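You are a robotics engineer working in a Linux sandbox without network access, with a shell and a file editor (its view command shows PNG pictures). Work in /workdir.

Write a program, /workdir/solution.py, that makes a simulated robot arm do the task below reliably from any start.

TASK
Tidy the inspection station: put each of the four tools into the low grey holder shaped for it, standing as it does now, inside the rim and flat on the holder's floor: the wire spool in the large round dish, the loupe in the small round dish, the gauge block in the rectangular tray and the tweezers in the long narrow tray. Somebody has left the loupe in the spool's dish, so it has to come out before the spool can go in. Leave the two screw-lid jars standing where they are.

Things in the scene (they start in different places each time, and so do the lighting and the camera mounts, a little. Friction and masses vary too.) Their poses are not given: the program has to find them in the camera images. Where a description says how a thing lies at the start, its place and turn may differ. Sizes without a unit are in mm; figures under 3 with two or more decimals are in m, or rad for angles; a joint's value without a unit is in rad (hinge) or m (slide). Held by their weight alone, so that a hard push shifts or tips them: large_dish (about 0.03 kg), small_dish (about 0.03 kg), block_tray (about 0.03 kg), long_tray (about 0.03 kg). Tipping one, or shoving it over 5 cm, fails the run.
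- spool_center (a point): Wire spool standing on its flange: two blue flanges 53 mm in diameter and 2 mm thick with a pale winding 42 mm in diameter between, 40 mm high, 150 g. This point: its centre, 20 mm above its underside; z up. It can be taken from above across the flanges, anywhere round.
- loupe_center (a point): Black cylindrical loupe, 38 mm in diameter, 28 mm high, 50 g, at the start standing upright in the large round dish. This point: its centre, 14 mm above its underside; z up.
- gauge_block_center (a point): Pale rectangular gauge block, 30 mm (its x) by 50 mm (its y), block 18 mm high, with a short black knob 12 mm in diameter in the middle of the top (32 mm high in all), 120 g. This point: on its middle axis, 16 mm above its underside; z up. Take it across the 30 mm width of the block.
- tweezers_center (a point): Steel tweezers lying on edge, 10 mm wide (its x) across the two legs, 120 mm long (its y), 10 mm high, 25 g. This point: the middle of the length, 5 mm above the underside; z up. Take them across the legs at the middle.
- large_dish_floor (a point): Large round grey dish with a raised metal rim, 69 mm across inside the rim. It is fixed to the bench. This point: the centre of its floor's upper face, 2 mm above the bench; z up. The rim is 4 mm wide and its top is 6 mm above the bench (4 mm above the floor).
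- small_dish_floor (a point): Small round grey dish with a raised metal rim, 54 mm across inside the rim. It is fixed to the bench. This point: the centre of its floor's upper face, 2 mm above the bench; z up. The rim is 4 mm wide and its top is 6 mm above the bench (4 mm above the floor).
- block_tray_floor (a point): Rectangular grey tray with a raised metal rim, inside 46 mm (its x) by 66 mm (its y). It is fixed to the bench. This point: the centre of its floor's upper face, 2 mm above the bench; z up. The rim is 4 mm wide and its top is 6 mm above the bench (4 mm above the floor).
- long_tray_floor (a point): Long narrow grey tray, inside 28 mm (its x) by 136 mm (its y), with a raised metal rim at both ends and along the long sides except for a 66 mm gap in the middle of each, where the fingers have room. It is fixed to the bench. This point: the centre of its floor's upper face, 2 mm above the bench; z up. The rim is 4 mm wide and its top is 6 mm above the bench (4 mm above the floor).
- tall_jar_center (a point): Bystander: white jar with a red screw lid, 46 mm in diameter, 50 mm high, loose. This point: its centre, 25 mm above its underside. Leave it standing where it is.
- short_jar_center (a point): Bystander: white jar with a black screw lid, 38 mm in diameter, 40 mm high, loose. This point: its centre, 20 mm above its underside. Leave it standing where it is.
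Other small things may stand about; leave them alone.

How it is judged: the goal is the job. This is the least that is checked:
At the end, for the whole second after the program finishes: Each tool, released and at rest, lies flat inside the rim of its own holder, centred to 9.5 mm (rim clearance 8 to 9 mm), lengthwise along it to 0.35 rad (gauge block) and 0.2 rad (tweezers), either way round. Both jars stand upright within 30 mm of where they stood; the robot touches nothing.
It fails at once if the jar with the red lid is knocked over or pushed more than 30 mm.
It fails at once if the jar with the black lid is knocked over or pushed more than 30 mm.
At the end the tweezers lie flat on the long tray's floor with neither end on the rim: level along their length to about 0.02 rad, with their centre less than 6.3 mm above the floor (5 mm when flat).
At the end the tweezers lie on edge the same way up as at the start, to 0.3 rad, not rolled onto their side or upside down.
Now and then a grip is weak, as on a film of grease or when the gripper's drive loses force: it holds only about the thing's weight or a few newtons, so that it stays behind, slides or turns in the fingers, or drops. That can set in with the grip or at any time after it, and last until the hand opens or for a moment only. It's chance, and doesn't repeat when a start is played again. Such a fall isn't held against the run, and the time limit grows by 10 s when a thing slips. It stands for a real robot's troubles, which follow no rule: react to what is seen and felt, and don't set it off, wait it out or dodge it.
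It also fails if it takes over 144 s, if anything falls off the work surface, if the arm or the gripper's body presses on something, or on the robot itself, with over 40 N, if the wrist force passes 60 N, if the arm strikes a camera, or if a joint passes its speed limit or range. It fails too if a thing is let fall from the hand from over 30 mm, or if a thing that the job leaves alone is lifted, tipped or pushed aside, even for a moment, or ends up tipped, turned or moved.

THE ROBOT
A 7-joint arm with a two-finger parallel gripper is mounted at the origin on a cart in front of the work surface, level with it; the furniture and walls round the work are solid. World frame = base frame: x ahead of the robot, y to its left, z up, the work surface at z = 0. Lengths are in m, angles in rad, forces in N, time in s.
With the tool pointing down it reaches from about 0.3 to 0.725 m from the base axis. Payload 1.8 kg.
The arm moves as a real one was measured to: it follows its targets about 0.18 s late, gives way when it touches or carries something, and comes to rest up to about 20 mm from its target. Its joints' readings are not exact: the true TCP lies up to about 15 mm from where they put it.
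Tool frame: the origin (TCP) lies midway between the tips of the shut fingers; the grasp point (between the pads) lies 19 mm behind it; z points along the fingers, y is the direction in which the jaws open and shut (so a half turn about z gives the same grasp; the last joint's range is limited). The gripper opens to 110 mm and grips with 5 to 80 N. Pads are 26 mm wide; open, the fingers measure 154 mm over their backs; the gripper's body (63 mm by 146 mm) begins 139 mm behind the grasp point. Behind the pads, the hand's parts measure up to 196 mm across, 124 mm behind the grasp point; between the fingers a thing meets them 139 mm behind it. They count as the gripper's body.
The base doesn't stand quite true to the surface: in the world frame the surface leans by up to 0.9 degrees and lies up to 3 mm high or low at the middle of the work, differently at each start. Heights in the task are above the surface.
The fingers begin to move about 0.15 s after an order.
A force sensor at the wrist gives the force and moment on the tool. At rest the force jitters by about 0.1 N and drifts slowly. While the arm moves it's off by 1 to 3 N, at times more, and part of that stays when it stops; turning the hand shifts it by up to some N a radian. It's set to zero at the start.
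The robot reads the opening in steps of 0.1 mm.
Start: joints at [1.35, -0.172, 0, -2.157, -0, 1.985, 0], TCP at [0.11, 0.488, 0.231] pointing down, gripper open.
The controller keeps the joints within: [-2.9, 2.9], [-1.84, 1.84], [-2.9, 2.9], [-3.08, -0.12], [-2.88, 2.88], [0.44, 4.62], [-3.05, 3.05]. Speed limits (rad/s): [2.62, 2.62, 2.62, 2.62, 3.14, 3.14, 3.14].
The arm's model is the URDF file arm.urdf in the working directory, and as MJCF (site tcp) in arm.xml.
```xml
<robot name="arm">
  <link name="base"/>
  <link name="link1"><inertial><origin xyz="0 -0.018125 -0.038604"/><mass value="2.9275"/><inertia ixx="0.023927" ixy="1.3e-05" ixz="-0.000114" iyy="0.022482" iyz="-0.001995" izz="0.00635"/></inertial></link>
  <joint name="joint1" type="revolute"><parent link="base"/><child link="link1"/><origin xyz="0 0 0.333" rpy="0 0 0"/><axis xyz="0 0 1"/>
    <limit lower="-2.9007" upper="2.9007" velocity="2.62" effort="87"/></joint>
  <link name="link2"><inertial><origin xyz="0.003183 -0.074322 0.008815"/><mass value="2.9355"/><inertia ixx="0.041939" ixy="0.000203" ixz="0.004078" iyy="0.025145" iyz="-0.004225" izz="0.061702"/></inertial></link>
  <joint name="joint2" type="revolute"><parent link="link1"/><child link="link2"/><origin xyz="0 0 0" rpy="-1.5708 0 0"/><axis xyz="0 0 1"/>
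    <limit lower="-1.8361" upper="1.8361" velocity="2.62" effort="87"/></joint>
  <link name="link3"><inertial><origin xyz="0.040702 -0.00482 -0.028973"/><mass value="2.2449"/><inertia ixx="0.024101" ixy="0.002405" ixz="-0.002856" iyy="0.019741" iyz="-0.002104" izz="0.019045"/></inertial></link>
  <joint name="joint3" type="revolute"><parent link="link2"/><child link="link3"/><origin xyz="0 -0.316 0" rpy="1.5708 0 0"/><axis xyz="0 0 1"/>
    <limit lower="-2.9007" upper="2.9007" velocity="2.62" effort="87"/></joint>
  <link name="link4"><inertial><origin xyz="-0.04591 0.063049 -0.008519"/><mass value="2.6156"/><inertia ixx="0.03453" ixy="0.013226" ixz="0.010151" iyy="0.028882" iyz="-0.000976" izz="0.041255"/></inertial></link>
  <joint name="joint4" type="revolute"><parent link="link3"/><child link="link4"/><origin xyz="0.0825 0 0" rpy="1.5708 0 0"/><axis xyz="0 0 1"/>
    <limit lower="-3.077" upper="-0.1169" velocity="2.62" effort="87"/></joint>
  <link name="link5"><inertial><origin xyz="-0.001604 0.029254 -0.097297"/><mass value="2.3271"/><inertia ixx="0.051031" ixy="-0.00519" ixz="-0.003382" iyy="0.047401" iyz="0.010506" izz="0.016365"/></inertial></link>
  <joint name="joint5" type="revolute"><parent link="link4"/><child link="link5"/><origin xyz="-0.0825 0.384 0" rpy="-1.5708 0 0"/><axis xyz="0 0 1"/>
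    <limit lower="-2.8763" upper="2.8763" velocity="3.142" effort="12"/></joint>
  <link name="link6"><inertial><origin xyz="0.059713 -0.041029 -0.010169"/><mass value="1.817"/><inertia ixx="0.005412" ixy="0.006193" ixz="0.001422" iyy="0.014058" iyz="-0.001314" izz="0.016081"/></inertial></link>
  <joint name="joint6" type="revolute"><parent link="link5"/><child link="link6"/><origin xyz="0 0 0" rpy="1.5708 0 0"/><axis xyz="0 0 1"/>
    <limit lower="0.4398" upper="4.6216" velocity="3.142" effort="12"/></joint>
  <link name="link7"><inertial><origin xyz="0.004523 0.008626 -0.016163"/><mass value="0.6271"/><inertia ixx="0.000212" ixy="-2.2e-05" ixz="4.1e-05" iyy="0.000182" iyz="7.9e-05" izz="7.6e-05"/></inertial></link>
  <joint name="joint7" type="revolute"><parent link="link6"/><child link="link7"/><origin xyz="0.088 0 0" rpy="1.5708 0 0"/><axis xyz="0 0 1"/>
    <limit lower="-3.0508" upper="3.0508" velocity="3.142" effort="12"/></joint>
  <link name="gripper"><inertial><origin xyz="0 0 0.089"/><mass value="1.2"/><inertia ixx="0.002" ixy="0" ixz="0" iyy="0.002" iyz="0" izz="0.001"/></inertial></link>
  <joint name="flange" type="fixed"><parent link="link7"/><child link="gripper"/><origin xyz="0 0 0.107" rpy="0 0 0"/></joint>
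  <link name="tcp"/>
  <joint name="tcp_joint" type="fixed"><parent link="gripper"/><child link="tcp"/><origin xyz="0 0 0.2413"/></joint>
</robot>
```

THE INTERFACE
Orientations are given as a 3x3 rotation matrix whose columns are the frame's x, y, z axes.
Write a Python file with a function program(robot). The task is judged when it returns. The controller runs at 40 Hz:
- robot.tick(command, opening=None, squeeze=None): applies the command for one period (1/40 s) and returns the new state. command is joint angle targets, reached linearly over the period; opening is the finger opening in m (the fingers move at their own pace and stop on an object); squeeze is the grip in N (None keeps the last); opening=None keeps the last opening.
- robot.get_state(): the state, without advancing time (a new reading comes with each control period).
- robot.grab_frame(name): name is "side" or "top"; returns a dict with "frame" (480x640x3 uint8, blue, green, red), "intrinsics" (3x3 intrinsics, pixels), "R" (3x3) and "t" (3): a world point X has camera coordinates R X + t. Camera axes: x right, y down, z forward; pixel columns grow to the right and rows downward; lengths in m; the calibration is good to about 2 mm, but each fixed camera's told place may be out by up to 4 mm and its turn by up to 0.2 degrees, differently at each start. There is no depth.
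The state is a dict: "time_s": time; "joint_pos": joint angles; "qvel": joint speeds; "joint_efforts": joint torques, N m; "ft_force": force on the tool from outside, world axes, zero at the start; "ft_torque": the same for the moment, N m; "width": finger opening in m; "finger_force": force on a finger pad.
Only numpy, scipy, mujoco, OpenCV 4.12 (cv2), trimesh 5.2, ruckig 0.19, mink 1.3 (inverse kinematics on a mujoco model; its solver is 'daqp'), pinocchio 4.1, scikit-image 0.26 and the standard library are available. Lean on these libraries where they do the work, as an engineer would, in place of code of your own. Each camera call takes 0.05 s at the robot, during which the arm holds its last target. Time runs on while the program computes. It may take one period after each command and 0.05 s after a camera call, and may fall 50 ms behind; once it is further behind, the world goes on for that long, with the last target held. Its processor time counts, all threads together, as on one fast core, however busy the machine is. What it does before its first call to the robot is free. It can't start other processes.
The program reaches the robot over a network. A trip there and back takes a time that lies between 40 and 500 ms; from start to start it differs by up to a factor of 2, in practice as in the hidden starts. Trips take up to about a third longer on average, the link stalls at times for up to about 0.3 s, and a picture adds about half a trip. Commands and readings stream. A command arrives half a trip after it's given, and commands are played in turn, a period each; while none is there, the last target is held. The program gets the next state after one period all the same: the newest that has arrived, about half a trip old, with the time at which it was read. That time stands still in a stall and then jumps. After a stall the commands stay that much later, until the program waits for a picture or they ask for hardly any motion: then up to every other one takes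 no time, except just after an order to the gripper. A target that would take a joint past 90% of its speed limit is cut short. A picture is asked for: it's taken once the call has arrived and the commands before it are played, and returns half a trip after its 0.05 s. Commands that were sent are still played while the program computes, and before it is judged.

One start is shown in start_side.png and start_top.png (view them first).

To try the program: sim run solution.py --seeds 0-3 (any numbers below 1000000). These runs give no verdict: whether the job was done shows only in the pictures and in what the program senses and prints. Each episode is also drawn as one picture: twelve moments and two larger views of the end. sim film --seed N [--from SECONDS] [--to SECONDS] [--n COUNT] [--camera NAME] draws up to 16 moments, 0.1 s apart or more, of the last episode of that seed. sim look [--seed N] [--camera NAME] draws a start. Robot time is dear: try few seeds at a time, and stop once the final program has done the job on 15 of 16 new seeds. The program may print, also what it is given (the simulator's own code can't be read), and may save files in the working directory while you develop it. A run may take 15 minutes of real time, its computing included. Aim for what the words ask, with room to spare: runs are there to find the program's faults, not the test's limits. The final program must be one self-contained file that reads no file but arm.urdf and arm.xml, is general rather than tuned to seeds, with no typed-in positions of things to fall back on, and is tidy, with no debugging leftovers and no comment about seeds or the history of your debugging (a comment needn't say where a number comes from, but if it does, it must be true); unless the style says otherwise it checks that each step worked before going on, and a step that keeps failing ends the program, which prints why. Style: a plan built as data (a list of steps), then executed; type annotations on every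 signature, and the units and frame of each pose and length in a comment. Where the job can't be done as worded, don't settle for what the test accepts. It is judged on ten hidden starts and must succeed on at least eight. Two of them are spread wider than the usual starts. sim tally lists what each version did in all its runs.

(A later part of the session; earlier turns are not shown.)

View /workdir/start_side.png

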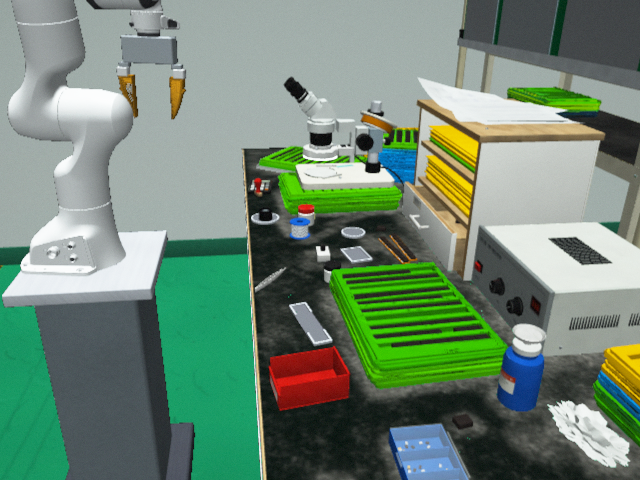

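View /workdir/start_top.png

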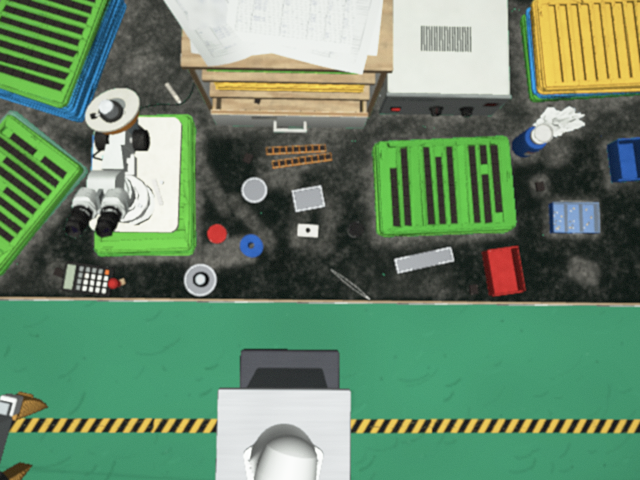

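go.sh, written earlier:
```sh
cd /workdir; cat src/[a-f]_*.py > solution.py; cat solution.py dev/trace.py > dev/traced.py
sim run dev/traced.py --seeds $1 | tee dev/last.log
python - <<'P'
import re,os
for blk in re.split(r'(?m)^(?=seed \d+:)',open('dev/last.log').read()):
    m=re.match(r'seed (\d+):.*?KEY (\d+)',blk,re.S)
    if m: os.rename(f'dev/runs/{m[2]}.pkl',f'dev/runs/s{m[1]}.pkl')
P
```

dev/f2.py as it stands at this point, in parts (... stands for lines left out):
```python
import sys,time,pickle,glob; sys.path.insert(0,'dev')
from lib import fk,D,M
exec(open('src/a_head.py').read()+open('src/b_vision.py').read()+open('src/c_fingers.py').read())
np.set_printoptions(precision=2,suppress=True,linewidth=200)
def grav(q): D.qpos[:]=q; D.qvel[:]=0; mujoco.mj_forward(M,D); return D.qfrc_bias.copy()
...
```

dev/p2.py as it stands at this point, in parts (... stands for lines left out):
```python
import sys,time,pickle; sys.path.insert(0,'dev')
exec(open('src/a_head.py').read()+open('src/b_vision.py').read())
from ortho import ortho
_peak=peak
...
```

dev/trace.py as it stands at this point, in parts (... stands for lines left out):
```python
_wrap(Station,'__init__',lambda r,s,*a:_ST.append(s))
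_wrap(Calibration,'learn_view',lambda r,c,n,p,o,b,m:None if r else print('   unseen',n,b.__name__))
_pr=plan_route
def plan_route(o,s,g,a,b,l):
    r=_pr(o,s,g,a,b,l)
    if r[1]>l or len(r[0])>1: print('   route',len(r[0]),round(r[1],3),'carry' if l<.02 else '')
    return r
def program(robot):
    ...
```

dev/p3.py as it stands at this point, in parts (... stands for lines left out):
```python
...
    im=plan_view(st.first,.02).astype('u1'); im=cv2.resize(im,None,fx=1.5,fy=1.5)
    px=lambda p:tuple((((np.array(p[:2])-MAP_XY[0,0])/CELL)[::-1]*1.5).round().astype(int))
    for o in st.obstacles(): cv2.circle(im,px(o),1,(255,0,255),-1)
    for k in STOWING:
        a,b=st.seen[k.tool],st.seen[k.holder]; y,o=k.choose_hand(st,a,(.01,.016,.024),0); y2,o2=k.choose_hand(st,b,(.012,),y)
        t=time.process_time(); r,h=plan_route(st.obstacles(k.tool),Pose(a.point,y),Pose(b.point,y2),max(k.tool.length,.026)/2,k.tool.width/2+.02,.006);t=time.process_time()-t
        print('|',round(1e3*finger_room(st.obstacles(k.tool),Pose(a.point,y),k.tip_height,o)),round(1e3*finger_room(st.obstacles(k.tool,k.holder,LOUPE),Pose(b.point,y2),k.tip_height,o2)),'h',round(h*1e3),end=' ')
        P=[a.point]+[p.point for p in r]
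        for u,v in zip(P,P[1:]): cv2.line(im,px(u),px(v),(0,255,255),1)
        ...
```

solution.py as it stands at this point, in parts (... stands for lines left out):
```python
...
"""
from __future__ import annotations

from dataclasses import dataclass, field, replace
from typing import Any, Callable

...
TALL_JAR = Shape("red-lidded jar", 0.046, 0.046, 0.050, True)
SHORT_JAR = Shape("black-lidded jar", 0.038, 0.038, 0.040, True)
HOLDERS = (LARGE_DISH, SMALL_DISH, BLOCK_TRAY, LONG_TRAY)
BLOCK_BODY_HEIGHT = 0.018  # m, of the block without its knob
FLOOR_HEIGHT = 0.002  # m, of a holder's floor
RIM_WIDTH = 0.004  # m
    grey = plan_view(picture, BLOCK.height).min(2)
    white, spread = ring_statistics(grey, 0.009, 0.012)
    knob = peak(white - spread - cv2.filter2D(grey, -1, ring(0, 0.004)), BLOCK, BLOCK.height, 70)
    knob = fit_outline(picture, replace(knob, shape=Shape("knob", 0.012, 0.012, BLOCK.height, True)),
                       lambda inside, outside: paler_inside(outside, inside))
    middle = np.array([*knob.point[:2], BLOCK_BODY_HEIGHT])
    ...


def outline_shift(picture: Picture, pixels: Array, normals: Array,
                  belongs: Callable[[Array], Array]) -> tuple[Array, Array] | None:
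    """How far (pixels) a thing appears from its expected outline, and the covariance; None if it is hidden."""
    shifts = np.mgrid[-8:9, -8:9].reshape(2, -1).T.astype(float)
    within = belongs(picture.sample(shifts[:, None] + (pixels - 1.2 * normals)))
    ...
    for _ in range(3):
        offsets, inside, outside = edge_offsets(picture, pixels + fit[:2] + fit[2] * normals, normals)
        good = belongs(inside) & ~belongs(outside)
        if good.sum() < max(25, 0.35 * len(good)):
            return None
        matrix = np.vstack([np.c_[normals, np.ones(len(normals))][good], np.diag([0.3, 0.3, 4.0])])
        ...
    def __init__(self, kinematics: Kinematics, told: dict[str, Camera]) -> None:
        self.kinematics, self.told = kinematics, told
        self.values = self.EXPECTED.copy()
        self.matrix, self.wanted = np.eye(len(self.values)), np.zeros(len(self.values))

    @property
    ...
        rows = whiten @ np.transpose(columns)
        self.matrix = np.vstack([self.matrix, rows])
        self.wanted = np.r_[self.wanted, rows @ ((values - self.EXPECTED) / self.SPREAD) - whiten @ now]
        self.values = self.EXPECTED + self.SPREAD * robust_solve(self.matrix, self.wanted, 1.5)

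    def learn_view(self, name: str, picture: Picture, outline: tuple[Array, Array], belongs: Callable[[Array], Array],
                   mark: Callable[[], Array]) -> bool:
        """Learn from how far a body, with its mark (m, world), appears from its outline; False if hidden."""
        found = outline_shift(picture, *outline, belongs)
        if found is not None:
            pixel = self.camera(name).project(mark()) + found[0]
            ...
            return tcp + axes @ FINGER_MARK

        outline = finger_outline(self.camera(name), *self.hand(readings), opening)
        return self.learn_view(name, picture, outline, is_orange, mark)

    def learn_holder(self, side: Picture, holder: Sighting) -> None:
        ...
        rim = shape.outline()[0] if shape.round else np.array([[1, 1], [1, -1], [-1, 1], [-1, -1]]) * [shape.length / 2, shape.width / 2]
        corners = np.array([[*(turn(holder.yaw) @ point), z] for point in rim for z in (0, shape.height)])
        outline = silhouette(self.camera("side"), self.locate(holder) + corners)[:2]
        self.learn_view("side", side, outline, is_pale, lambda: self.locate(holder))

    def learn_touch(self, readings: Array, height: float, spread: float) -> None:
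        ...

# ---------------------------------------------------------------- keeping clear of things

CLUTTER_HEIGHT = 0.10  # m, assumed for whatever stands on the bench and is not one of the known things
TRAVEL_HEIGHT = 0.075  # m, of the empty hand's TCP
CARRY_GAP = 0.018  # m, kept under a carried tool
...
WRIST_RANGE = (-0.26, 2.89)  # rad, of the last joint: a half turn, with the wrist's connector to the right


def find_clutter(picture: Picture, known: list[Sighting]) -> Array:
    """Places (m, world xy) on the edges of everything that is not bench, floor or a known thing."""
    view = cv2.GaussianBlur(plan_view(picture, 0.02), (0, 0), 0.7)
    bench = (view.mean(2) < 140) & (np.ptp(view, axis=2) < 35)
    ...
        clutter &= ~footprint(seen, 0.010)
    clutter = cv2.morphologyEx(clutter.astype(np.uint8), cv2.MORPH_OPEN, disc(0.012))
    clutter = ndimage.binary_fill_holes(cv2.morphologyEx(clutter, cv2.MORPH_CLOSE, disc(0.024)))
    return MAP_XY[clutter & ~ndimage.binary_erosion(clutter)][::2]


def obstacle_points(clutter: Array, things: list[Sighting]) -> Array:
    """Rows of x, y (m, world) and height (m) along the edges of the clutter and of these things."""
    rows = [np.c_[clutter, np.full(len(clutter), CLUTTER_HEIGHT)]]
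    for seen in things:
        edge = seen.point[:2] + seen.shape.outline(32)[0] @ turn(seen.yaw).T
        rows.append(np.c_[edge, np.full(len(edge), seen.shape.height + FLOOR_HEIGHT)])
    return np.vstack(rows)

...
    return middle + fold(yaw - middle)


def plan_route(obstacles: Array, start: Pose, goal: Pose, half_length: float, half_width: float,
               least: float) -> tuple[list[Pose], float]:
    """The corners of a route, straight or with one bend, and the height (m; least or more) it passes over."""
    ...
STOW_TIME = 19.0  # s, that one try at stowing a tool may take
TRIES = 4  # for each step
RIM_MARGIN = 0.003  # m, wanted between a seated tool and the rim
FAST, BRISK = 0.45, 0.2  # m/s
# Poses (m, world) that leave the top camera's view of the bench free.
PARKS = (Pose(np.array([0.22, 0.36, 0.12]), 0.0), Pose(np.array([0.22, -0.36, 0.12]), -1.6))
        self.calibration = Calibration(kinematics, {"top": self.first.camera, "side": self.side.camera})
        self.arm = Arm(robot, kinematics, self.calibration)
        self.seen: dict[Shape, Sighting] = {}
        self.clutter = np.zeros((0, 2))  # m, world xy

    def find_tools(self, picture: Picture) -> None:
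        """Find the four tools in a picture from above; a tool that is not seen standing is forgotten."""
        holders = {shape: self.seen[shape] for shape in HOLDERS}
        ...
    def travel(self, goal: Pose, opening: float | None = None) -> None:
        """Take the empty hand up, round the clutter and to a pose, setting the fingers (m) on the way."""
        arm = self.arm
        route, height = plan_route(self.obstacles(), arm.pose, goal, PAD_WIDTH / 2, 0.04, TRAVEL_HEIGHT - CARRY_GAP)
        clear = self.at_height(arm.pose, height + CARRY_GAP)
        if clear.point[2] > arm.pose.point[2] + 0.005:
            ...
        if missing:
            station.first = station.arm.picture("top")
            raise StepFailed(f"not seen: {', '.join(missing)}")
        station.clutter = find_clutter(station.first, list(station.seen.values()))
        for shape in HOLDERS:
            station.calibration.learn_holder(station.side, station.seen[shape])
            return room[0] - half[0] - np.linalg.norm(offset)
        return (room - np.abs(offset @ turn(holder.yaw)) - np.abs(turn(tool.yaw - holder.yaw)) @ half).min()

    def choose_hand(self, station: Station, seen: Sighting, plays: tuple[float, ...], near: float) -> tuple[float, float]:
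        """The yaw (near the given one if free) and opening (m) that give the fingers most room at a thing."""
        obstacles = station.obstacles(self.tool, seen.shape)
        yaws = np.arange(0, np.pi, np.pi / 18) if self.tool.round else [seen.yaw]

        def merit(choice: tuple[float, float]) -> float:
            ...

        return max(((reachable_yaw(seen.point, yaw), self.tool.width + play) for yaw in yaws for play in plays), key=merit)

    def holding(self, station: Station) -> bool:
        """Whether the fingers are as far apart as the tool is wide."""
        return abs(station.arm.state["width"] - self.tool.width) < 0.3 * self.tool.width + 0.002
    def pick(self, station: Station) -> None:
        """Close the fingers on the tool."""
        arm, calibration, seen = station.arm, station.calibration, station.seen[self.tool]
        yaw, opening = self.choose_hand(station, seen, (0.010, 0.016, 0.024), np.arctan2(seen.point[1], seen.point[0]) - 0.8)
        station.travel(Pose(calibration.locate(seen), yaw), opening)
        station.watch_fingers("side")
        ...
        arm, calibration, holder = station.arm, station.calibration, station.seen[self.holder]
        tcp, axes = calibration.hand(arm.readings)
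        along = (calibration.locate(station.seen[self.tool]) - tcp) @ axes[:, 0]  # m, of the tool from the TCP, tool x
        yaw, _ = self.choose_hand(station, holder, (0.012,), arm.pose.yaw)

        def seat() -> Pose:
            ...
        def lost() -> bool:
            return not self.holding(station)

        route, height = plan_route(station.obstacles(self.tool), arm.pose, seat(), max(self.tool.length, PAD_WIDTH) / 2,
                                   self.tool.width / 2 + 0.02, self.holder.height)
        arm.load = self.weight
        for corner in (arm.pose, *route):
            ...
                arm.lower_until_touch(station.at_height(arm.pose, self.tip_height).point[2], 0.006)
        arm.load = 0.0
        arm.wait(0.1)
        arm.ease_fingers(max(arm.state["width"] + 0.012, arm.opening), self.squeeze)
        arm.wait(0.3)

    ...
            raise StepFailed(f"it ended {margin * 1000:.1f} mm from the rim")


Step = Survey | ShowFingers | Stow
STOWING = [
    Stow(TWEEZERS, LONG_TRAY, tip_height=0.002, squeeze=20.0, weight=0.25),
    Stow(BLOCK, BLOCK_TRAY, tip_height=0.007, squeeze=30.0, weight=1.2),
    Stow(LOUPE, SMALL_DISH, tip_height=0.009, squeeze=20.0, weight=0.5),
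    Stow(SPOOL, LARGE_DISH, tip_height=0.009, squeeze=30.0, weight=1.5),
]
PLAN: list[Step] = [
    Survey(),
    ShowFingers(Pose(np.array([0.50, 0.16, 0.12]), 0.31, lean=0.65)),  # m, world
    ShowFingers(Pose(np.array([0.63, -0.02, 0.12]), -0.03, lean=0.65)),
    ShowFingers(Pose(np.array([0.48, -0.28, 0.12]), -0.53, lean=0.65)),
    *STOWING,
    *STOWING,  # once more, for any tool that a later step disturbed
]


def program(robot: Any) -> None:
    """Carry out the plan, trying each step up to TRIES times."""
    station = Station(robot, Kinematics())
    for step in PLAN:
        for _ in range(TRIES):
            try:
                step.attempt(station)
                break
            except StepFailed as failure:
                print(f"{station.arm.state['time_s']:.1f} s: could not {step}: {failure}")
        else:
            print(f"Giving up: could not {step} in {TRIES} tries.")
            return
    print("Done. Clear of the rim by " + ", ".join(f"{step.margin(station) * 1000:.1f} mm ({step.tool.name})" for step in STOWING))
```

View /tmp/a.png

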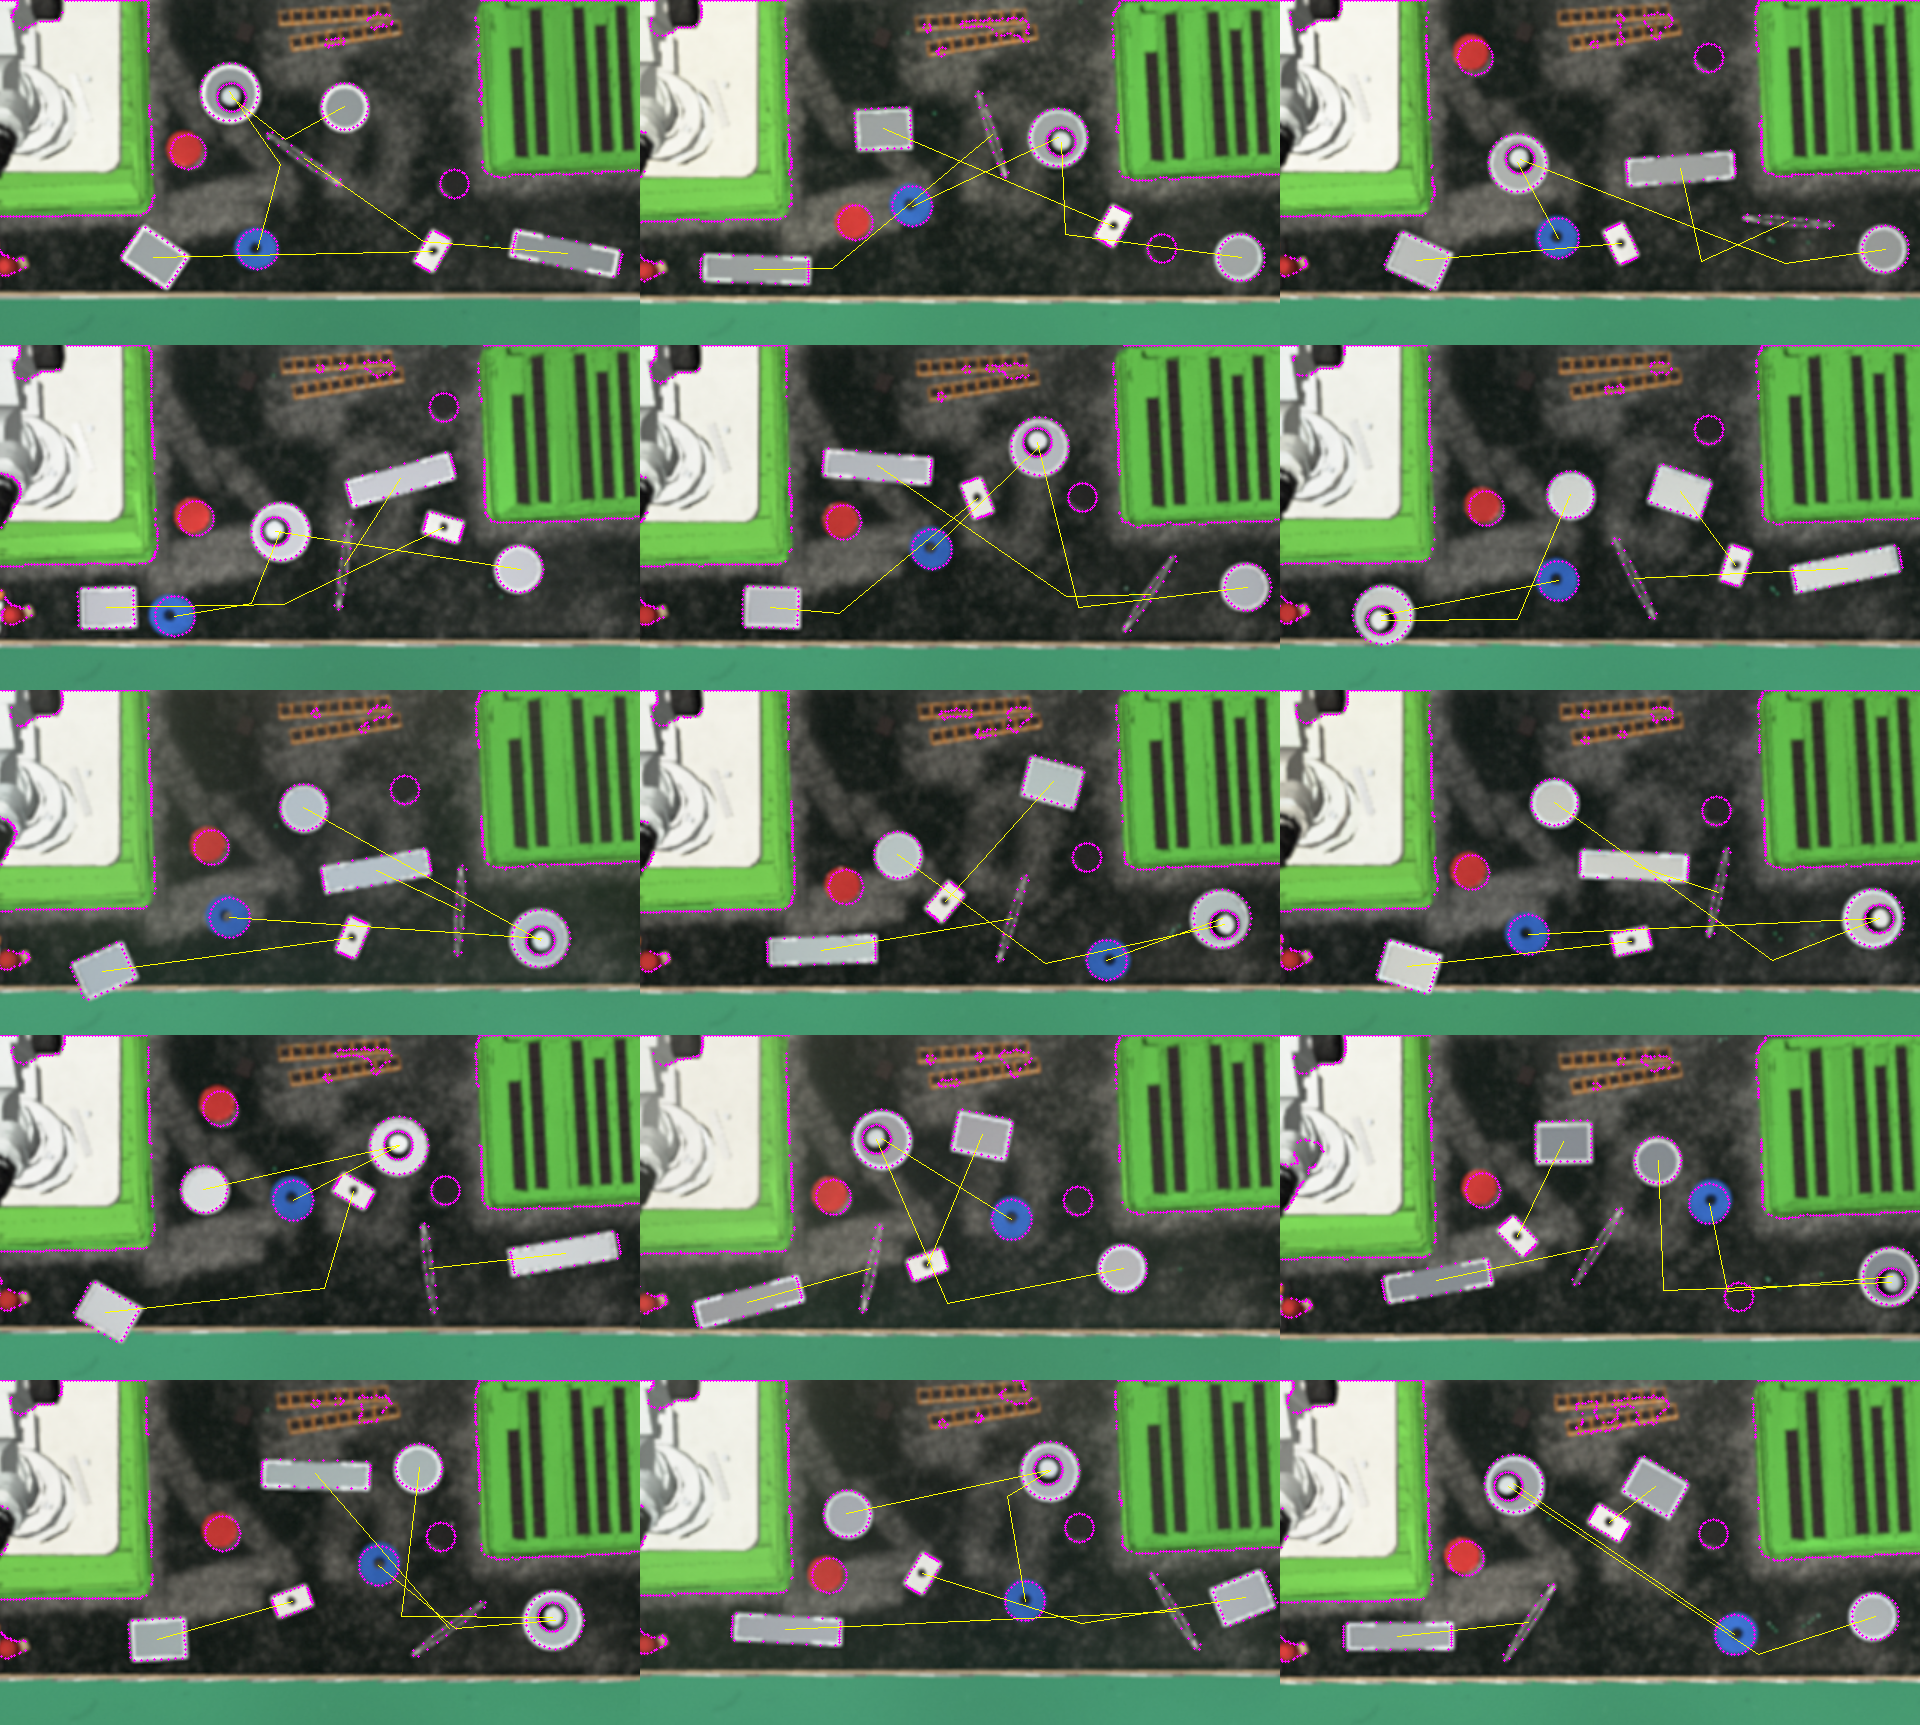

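```bash
cd /workdir; python - <<'E'
def sub(fn,*pairs):
    s=open(fn).read()
    for a,b in pairs:
        assert a in s,a
        s=s.replace(a,b)
    open(fn,'w').write(s)
sub('src/c_fingers.py',
("        self.values = self.EXPECTED + self.SPREAD * robust_solve(self.matrix, self.wanted, 1.5)\n",
'''        scaled = np.zeros(len(values))
        for tolerance in (8.0, 5.0, 3.0, 2.5, 2.5, 2.5):  # in standard deviations; evidence far beyond is ignored
            weights = 1 / (1 + ((self.matrix @ scaled - self.wanted) / tolerance) ** 2)
            weighted = self.matrix.T * weights**2
            scaled = np.linalg.solve(weighted @ self.matrix + np.eye(len(values)), weighted @ self.wanted)
        self.values = self.EXPECTED + self.SPREAD * scaled
'''),
("np.eye(len(self.values)), np.zeros(len(self.values))","np.zeros((0, len(self.values))), np.zeros(0)"),
("belongs: Callable[[Array], Array]) -> tuple[Array, Array] | None:","belongs: Callable[[Array], Array], least: float) -> tuple[Array, Array] | None:"),
("and the covariance; None if it is hidden.","and the covariance.\n\n    None if less than the share least of the outline shows.\n    "),
("0.35 * len(good)","least * len(good)"),
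("                   mark: Callable[[], Array]) -> bool:","                   least: float, mark: Callable[[], Array]) -> bool:"),
("*outline, belongs)","*outline, belongs, least)"),("is_orange, mark)","is_orange, 0.35, mark)"),("is_pale, lambda","is_pale, 0.6, lambda"))
s=open('src/e_motion.py').read()
a=s.index('def plan_route')
s=s[:a]+'''def plan_route(obstacles: Array, start: Pose, goal: Pose, tool: Shape | None, edge: float) -> tuple[list[Pose], float]:
    """The corners of a route, straight or with one bend, and the height (m) of what it passes over.

    The hand holds the tool, or is empty. A bend keeps well behind the bench's front edge (m, world x).
    """
    least = TRAVEL_HEIGHT - CARRY_GAP if tool is None else LARGE_DISH.height
    length, width = (0.0, 0.04) if tool is None else (tool.length, tool.width)  # m, of what is between the jaws
    obstacles = obstacles[obstacles[:, 2] > least + FLOOR_HEIGHT]
    clutter = obstacles[:, 2] >= CLUTTER_HEIGHT

    def judge(corners: list[Pose]) -> tuple[float, float]:
        height, cost = least, 0.0
        for first, second in zip(corners, corners[1:]):
            span = np.linalg.norm((second.point - first.point)[:2])
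            count = 2 + int((span + length / 2 * abs(second.yaw - first.yaw)) / 0.02)
            cost += 0.05 * span + 0.008
            for share in np.linspace(0, 1, count):
                pose = first.toward(second, share)
                gap = np.minimum(gaps(obstacles, pose, length / 2, width / 2),
                                 gaps(obstacles, pose, PAD_WIDTH / 2, width / 2 + 0.02))
                height = obstacles[gap < 0.012, 2].max(initial=height)
                cost += 12 * span / count * (0.04 - gap[clutter].min(initial=0.04))
        return cost + height, height

    routes = [[start, goal]]
    span = goal.point - start.point
    sideways = np.array([-span[1], span[0], 0]) / max(np.hypot(*span[:2]), 1e-6)
    for share, aside in itertools.product((0.25, 0.5, 0.75), (-0.15, -0.10, -0.05, 0.05, 0.10, 0.15)):
        on_line = start.toward(goal, share)
        bend = replace(on_line, point=on_line.point + aside * sideways)
        if bend.point[0] > edge + (0.0 if tool is None else 0.05) and np.hypot(*bend.point[:2]) < 0.68:
            routes.append([start, bend, goal])
    verdicts = [judge(route) for route in routes]
    best = int(np.argmin([cost for cost, _ in verdicts]))
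    return routes[best][1:], verdicts[best][1]

'''
import re
s=re.sub(r'NEAREST_BEND = .*\n','',s)
open('src/e_motion.py','w').write(s)
sub('src/e_motion.py',("CLUTTER_HEIGHT = 0.10 ","CLUTTER_HEIGHT = 0.06 "),
("def find_clutter(picture: Picture, known: list[Sighting]) -> Array:","def find_clutter(picture: Picture, known: list[Sighting]) -> tuple[Array, float]:"),
('''"""Places (m, world xy) on the edges of everything that is not bench, floor or a known thing."""''','''"""Places (m, world xy) round all that is not bench, floor or a known thing; and the bench's edge (m, world x)."""'''),
("    return MAP_XY[clutter & ~ndimage.binary_erosion(clutter)][::2]","    edge = MAP_XY[np.argmin(floor.mean(1) > 0.5), 0, 0]\n    return MAP_XY[clutter & ~ndimage.binary_erosion(clutter, border_value=1) & IN_REACH][::3], edge"),
("    for seen in things:\n","    for seen in things + [replace(seen, shape=KNOB) for seen in things if seen.shape == BLOCK]:\n        height = BLOCK_BODY_HEIGHT if seen.shape == BLOCK else seen.shape.height\n"),
("seen.shape.height + FLOOR_HEIGHT)","height + FLOOR_HEIGHT)"))
sub('src/b_vision.py',('Shape("knob", 0.012, 0.012, BLOCK.height, True)','KNOB'))
sub('src/a_head.py',("BLOCK_BODY_HEIGHT =",'KNOB = Shape("knob", 0.012, 0.012, BLOCK.height, True)\nBLOCK_BODY_HEIGHT ='),("from dataclasses import dataclass, field, replace","import functools\nimport itertools\nfrom dataclasses import dataclass, replace"))
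sub('src/f_job.py',
("  # m, world xy\n","  # m, world xy\n        self.edge = 0.0  # m, world x of the bench's front edge\n"),
("station.clutter = find","station.clutter, station.edge = find"),
("goal, PAD_WIDTH / 2, 0.04, TRAVEL_HEIGHT - CARRY_GAP)","goal, None, self.edge)"),
('''max(self.tool.length, PAD_WIDTH) / 2,
                                   self.tool.width / 2 + 0.02, self.holder.height)''',"self.tool, station.edge)"),
("def choose_hand(self, station: Station, seen: Sighting,","def choose_hand(self, obstacles: Array, seen: Sighting,"),
("        obstacles = station.obstacles(self.tool, seen.shape)\n",""),
("self.choose_hand(station, seen, (0.010, 0.016, 0.024),","self.choose_hand(station.obstacles(self.tool), seen, GRIP_PLAYS,"),
("self.choose_hand(station, holder, (0.012,),","self.choose_hand(station.obstacles(self.tool, self.holder), holder, (RELEASE_PLAY,),"),
('arm.state["width"] + 0.012','arm.state["width"] + RELEASE_PLAY'),
("FAST, BRISK =","GRIP_PLAYS = (0.010, 0.016, 0.024)  # m, by which the fingers may open wider than a tool to take it\nRELEASE_PLAY = 0.010  # m, the same to let it go\nFAST, BRISK ="),
("    def holding(self",'''    def difficulty(self, station: Station, stowed: frozenset[Stow]) -> float:
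        """A cost (m) for tight room and a high carry, if this step comes when those steps are done."""
        things = station.seen | {step.tool: replace(station.seen[step.holder], shape=step.tool) for step in stowed}
        obstacles = obstacle_points(station.clutter, [things[shape] for shape in things if shape not in (self.tool, self.holder)])
        cost, poses = 0.0, []
        for seen in (things[self.tool], things[self.holder]):
            yaw, opening = self.choose_hand(obstacles, seen, (GRIP_PLAYS[1],), 0.0)
            poses.append(Pose(seen.point, yaw))
            cost += 10 * max(0.010 - finger_room(obstacles, poses[-1], self.tip_height - 0.003, opening), 0)
        return cost + plan_route(obstacles, *poses, self.tool, station.edge)[1]

    def holding(self'''))
s=open('src/f_job.py').read()
a=s.index('Step = Survey')
s=s[:a]+'''Step = Survey | ShowFingers | Stow
STOW_LOUPE = Stow(LOUPE, SMALL_DISH, tip_height=0.009, squeeze=20.0, weight=0.5)
STOW_SPOOL = Stow(SPOOL, LARGE_DISH, tip_height=0.009, squeeze=30.0, weight=1.5)
STOWING = [
    Stow(TWEEZERS, LONG_TRAY, tip_height=0.002, squeeze=20.0, weight=0.25),
    Stow(BLOCK, BLOCK_TRAY, tip_height=0.007, squeeze=30.0, weight=1.2),
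    STOW_LOUPE,
    STOW_SPOOL,
]
CALIBRATING = [  # m, world
    ShowFingers(Pose(np.array([0.50, 0.16, 0.12]), 0.31, lean=0.65)),
    ShowFingers(Pose(np.array([0.63, -0.02, 0.12]), -0.03, lean=0.65)),
    ShowFingers(Pose(np.array([0.48, -0.28, 0.12]), -0.53, lean=0.65)),
]


def build_plan(station: Station) -> list[Step]:
    """Calibrate, stow in the easiest order that has the loupe before the spool, and check every tool again."""
    difficulty = functools.cache(lambda step, stowed: step.difficulty(station, stowed))
    orders = [order for order in itertools.permutations(STOWING) if order.index(STOW_LOUPE) < order.index(STOW_SPOOL)]
    easiest = min(orders, key=lambda order: sum(difficulty(step, frozenset(order[:i])) for i, step in enumerate(order)))
    return [*CALIBRATING, *easiest, *easiest]


def execute(plan: list[Step], station: Station) -> bool:
    """Carry out the steps, trying each up to TRIES times; False if one keeps failing."""
    for step in plan:
        for _ in range(TRIES):
            try:
                step.attempt(station)
                break
            except StepFailed as failure:
                print(f"{station.arm.state['time_s']:.1f} s: could not {step}: {failure}")
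        else:
            print(f"Giving up: could not {step} in {TRIES} tries.")
            return False
    return True


def program(robot: Any) -> None:
    """Survey the bench, build the plan and carry it out."""
    station = Station(robot, Kinematics())
    if execute([Survey()], station) and execute(build_plan(station), station):
        margins = (f"{step.tool.name} {step.margin(station) * 1000:.1f} mm" for step in STOWING)
        print("Done. Clear of the rims:", ", ".join(margins))
'''
open('src/f_job.py','w').write(s)
sub('dev/trace.py',("o,b,m:","o,b,l,m:"),("(o,s,g,a,b,l)","(o,s,g,a,b)"),("    if r[1]>l or len(r[0])>1: print('   route',len(r[0]),round(r[1],3),'carry' if l<.02 else '')","    if a and _ST[0].arm.state['time_s']>5: print('   route',len(r[0]),round(r[1],3))"),("[22:]",""))
sub('dev/p3.py',("[22:]",""),("for k in STOWING:","t=time.process_time(); pl=build_plan(st)[3:7]; print(round(time.process_time()-t,2),st.edge.round(3),end=' ')\n    for k in pl:"),("choose_hand(st,a","choose_hand(st.obstacles(k.tool),a"),("choose_hand(st,b,(.012","choose_hand(st.obstacles(k.tool,k.holder),b,(.010"),("max(k.tool.length,.026)/2,k.tool.width/2+.02,.006","k.tool,st.edge"),("print('|',","print('|',k.tool.name[:2],"),("(c.matrix@((c.values-c.EXPECTED)/c.SPREAD)-c.wanted),","len(c.wanted)//2,abs(c.matrix@((c.values-c.EXPECTED)/c.SPREAD)-c.wanted).max().round(1),"))
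E
cat src/[a-f]_*.py > solution.py; python dev/p3.py && bash dev/go.sh 0
```

```text
0 0.37 4 0.4 [ 0.6 -1.9  8.4] 283 0.23 0.362 | ga 57 27 h 12 | tw 35 57 h 6 | lo 18 69 h 6 | sp 66 44 h 6 0.01
1 0.38 3 0.6 [-0.5 -8.3 -0.6] 343 0.28 0.356 | tw 23 27 h 52 | lo 21 43 h 42 | ga 10 39 h 6 | sp 21 21 h 6 0.01
2 0.39 4 0.6 [ 0.5  4.9 10.8] 293 0.3 0.362 | tw 14 63 h 6 | lo 38 44 h 12 | sp 20 54 h 6 | ga 43 10 h 6 0.01
3 0.44 3 27.8 [-0.3  0.3  1.3] 318 0.35 0.358 | tw 30 32 h 6 | lo 70 23 h 6 | sp 26 77 h 6 | ga 23 11 h 6 0.01
4 0.37 3 0.9 [ 0.  -5.2 -1.2] 325 0.29 0.356 | lo 47 30 h 42 | sp 28 36 h 20 | ga 30 10 h 6 | tw 49 22 h 6 0.02
5 0.37 3 0.6 [ 0.3  3.2 13. ] 284 0.22 0.358 | ga 36 31 h 6 | tw 28 20 h 6 | lo 48 43 h 42 | sp 60 41 h 6 0.01
6 0.37 4 0.5 [ 1.2 -7.7 -0.5] 313 0.23 0.358 | tw 32 35 h 6 | lo 46 52 h 12 | sp 37 55 h 20 | ga 30 29 h 6 0.01
7 0.35 3 0.5 [0.6 3.1 9.8] 339 0.24 0.358 | ga 28 38 h 6 | tw 72 25 h 6 | lo 54 24 h 42 | sp 88 23 h 6 0.01
8 0.37 4 0.2 [ 0.3 -3.9 -2.7] 290 0.38 0.358 | tw 22 60 h 6 | lo 17 50 h 20 | sp 47 23 h 34 | ga 44 25 h 6 0.02
9 0.55 3 0.6 [ 0.2 -5.  -4.6] 290 0.36 0.362 | tw 55 20 h 6 | ga 16 28 h 6 | lo 28 25 h 42 | sp 49 28 h 6 0.01
10 0.49 4 0.4 [ 0.8 -8.3  4.8] 303 0.41 0.358 | tw 17 21 h 6 | ga 61 30 h 6 | lo 53 28 h 42 | sp 22 50 h 6 0.02
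11 0.49 4 0.6 [ 0.3  4.  -4.8] 340 0.35 0.352 | tw 42 -2 h 60 | ga 22 28 h 6 | lo 37 30 h 42 | sp 36 26 h 42 0.01
12 0.55 3 0.6 [ 0.4  9.1 -6.6] 326 0.36 0.358 | lo 26 26 h 42 | sp 20 32 h 12 | tw 48 42 h 6 | ga 43 10 h 6 0.01
13 0.57 3 0.6 [ 0.3 -5.3  3.9] 297 0.46 0.366 | lo 44 24 h 6 | sp 65 34 h 6 | ga 38 15 h 12 | tw 28 9 h 6 0.02
14 0.54 4 0.4 [-0.5  4.9 -3.1] 350 0.37 0.356 | tw 52 9 h 6 | ga 17 30 h 6 | lo 50 26 h 42 | sp 93 48 h 6 0.02
15 0.57 4 0.4 [-0.5  0.5 10.7] 291 0.3 0.36 | tw -1 23 h 52 | ga 38 44 h 6 | lo 25 34 h 6 | sp 23 49 h 6 0.02
16 0.46 4 0.9 [ 0.9 -1.8 -9. ] 328 0.28 0.354 | ga 39 25 h 6 | tw 33 40 h 42 | lo 20 22 h 6 | sp 21 26 h 6 0.01
17 0.36 2 0.2 [-0.4  3.5  8.6] 307 0.24 0.356 | ga 37 18 h 6 | tw 38 59 h 6 | lo 34 34 h 42 | sp 50 40 h 6 0.01
18 0.38 2 0.9 [ 0.9  4.7 -0.2] 345 0.36 0.358 | ga 13 15 h 42 | lo 30 21 h 42 | sp 43 25 h 6 | tw 63 20 h 6 0.02
19 0.36 3 0.5 [-0.4  6.4  8.1] 314 0.29 0.36 | tw 60 24 h 6 | ga 13 8 h 42 | lo 35 45 h 42 | sp 49 35 h 6 0.02
seed 0: ran (61.2 s, 1.39 s of it while the program computed)
  peaks (forces smoothed over 0.04 s; joint_speed as a share of its limit): {'wrist_N': 7.6, 'joint_speed': 0.59}
  printed:
    11.7 pick gauge block [ 0.42 -0.15] [-0.3 -0.2  6.8] tilt [1.5 1.7] yaw -0.53 0.001 w 27.6 30.0
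       route 2 0.012
    17.0  place [0.41 0.22] [-1.   0.8  8.1] tilt [ 1.2 -1. ] yaw -2.17 -0.0 w 27.6 30.0 F [-1.9 -3.6  2.2]
    20.7   off [-0.7 -0.3] 0.011 last res [-0.1  0.4]
    27.2 pick tweezers [0.54 0.02] [-1.4  0.   0.7] tilt [2.4 0.9] yaw -2.18 0.001 w 7.5 20.0
       route 2 0.006
    32.9  place [ 0.42 -0.33] [-1.7  1.   2.2] tilt [ 3.5 -2.4] yaw -1.77 0.002 w 7.5 20.0 F [-1.4 -2.7  5.1]
    35.8 s: could not put the tweezers into the long tray: it ended -792.8 mm from the rim
    44.4 s: could not put the tweezers into the long tray: the fingertips did not find the bench beside the tweezers
    52.0 s: could not put the tweezers into the long tray: the fingertips did not find the bench beside the tweezers
    59.6 s: could not put the tweezers into the long tray: the fingertips did not find the bench beside the tweezers
    Giving up: could not put the tweezers into the long tray in 4 tries.
    cal [ 0.8  5.1  2.4 -2.1 17.7 -6.2 -0. ] [ 2.7 -2.4  9.5] res rms 0.88 3.0
    KEY 963227
seed 0 drawn, picture: /workdir/pics/film_26_0.png
1 run
```

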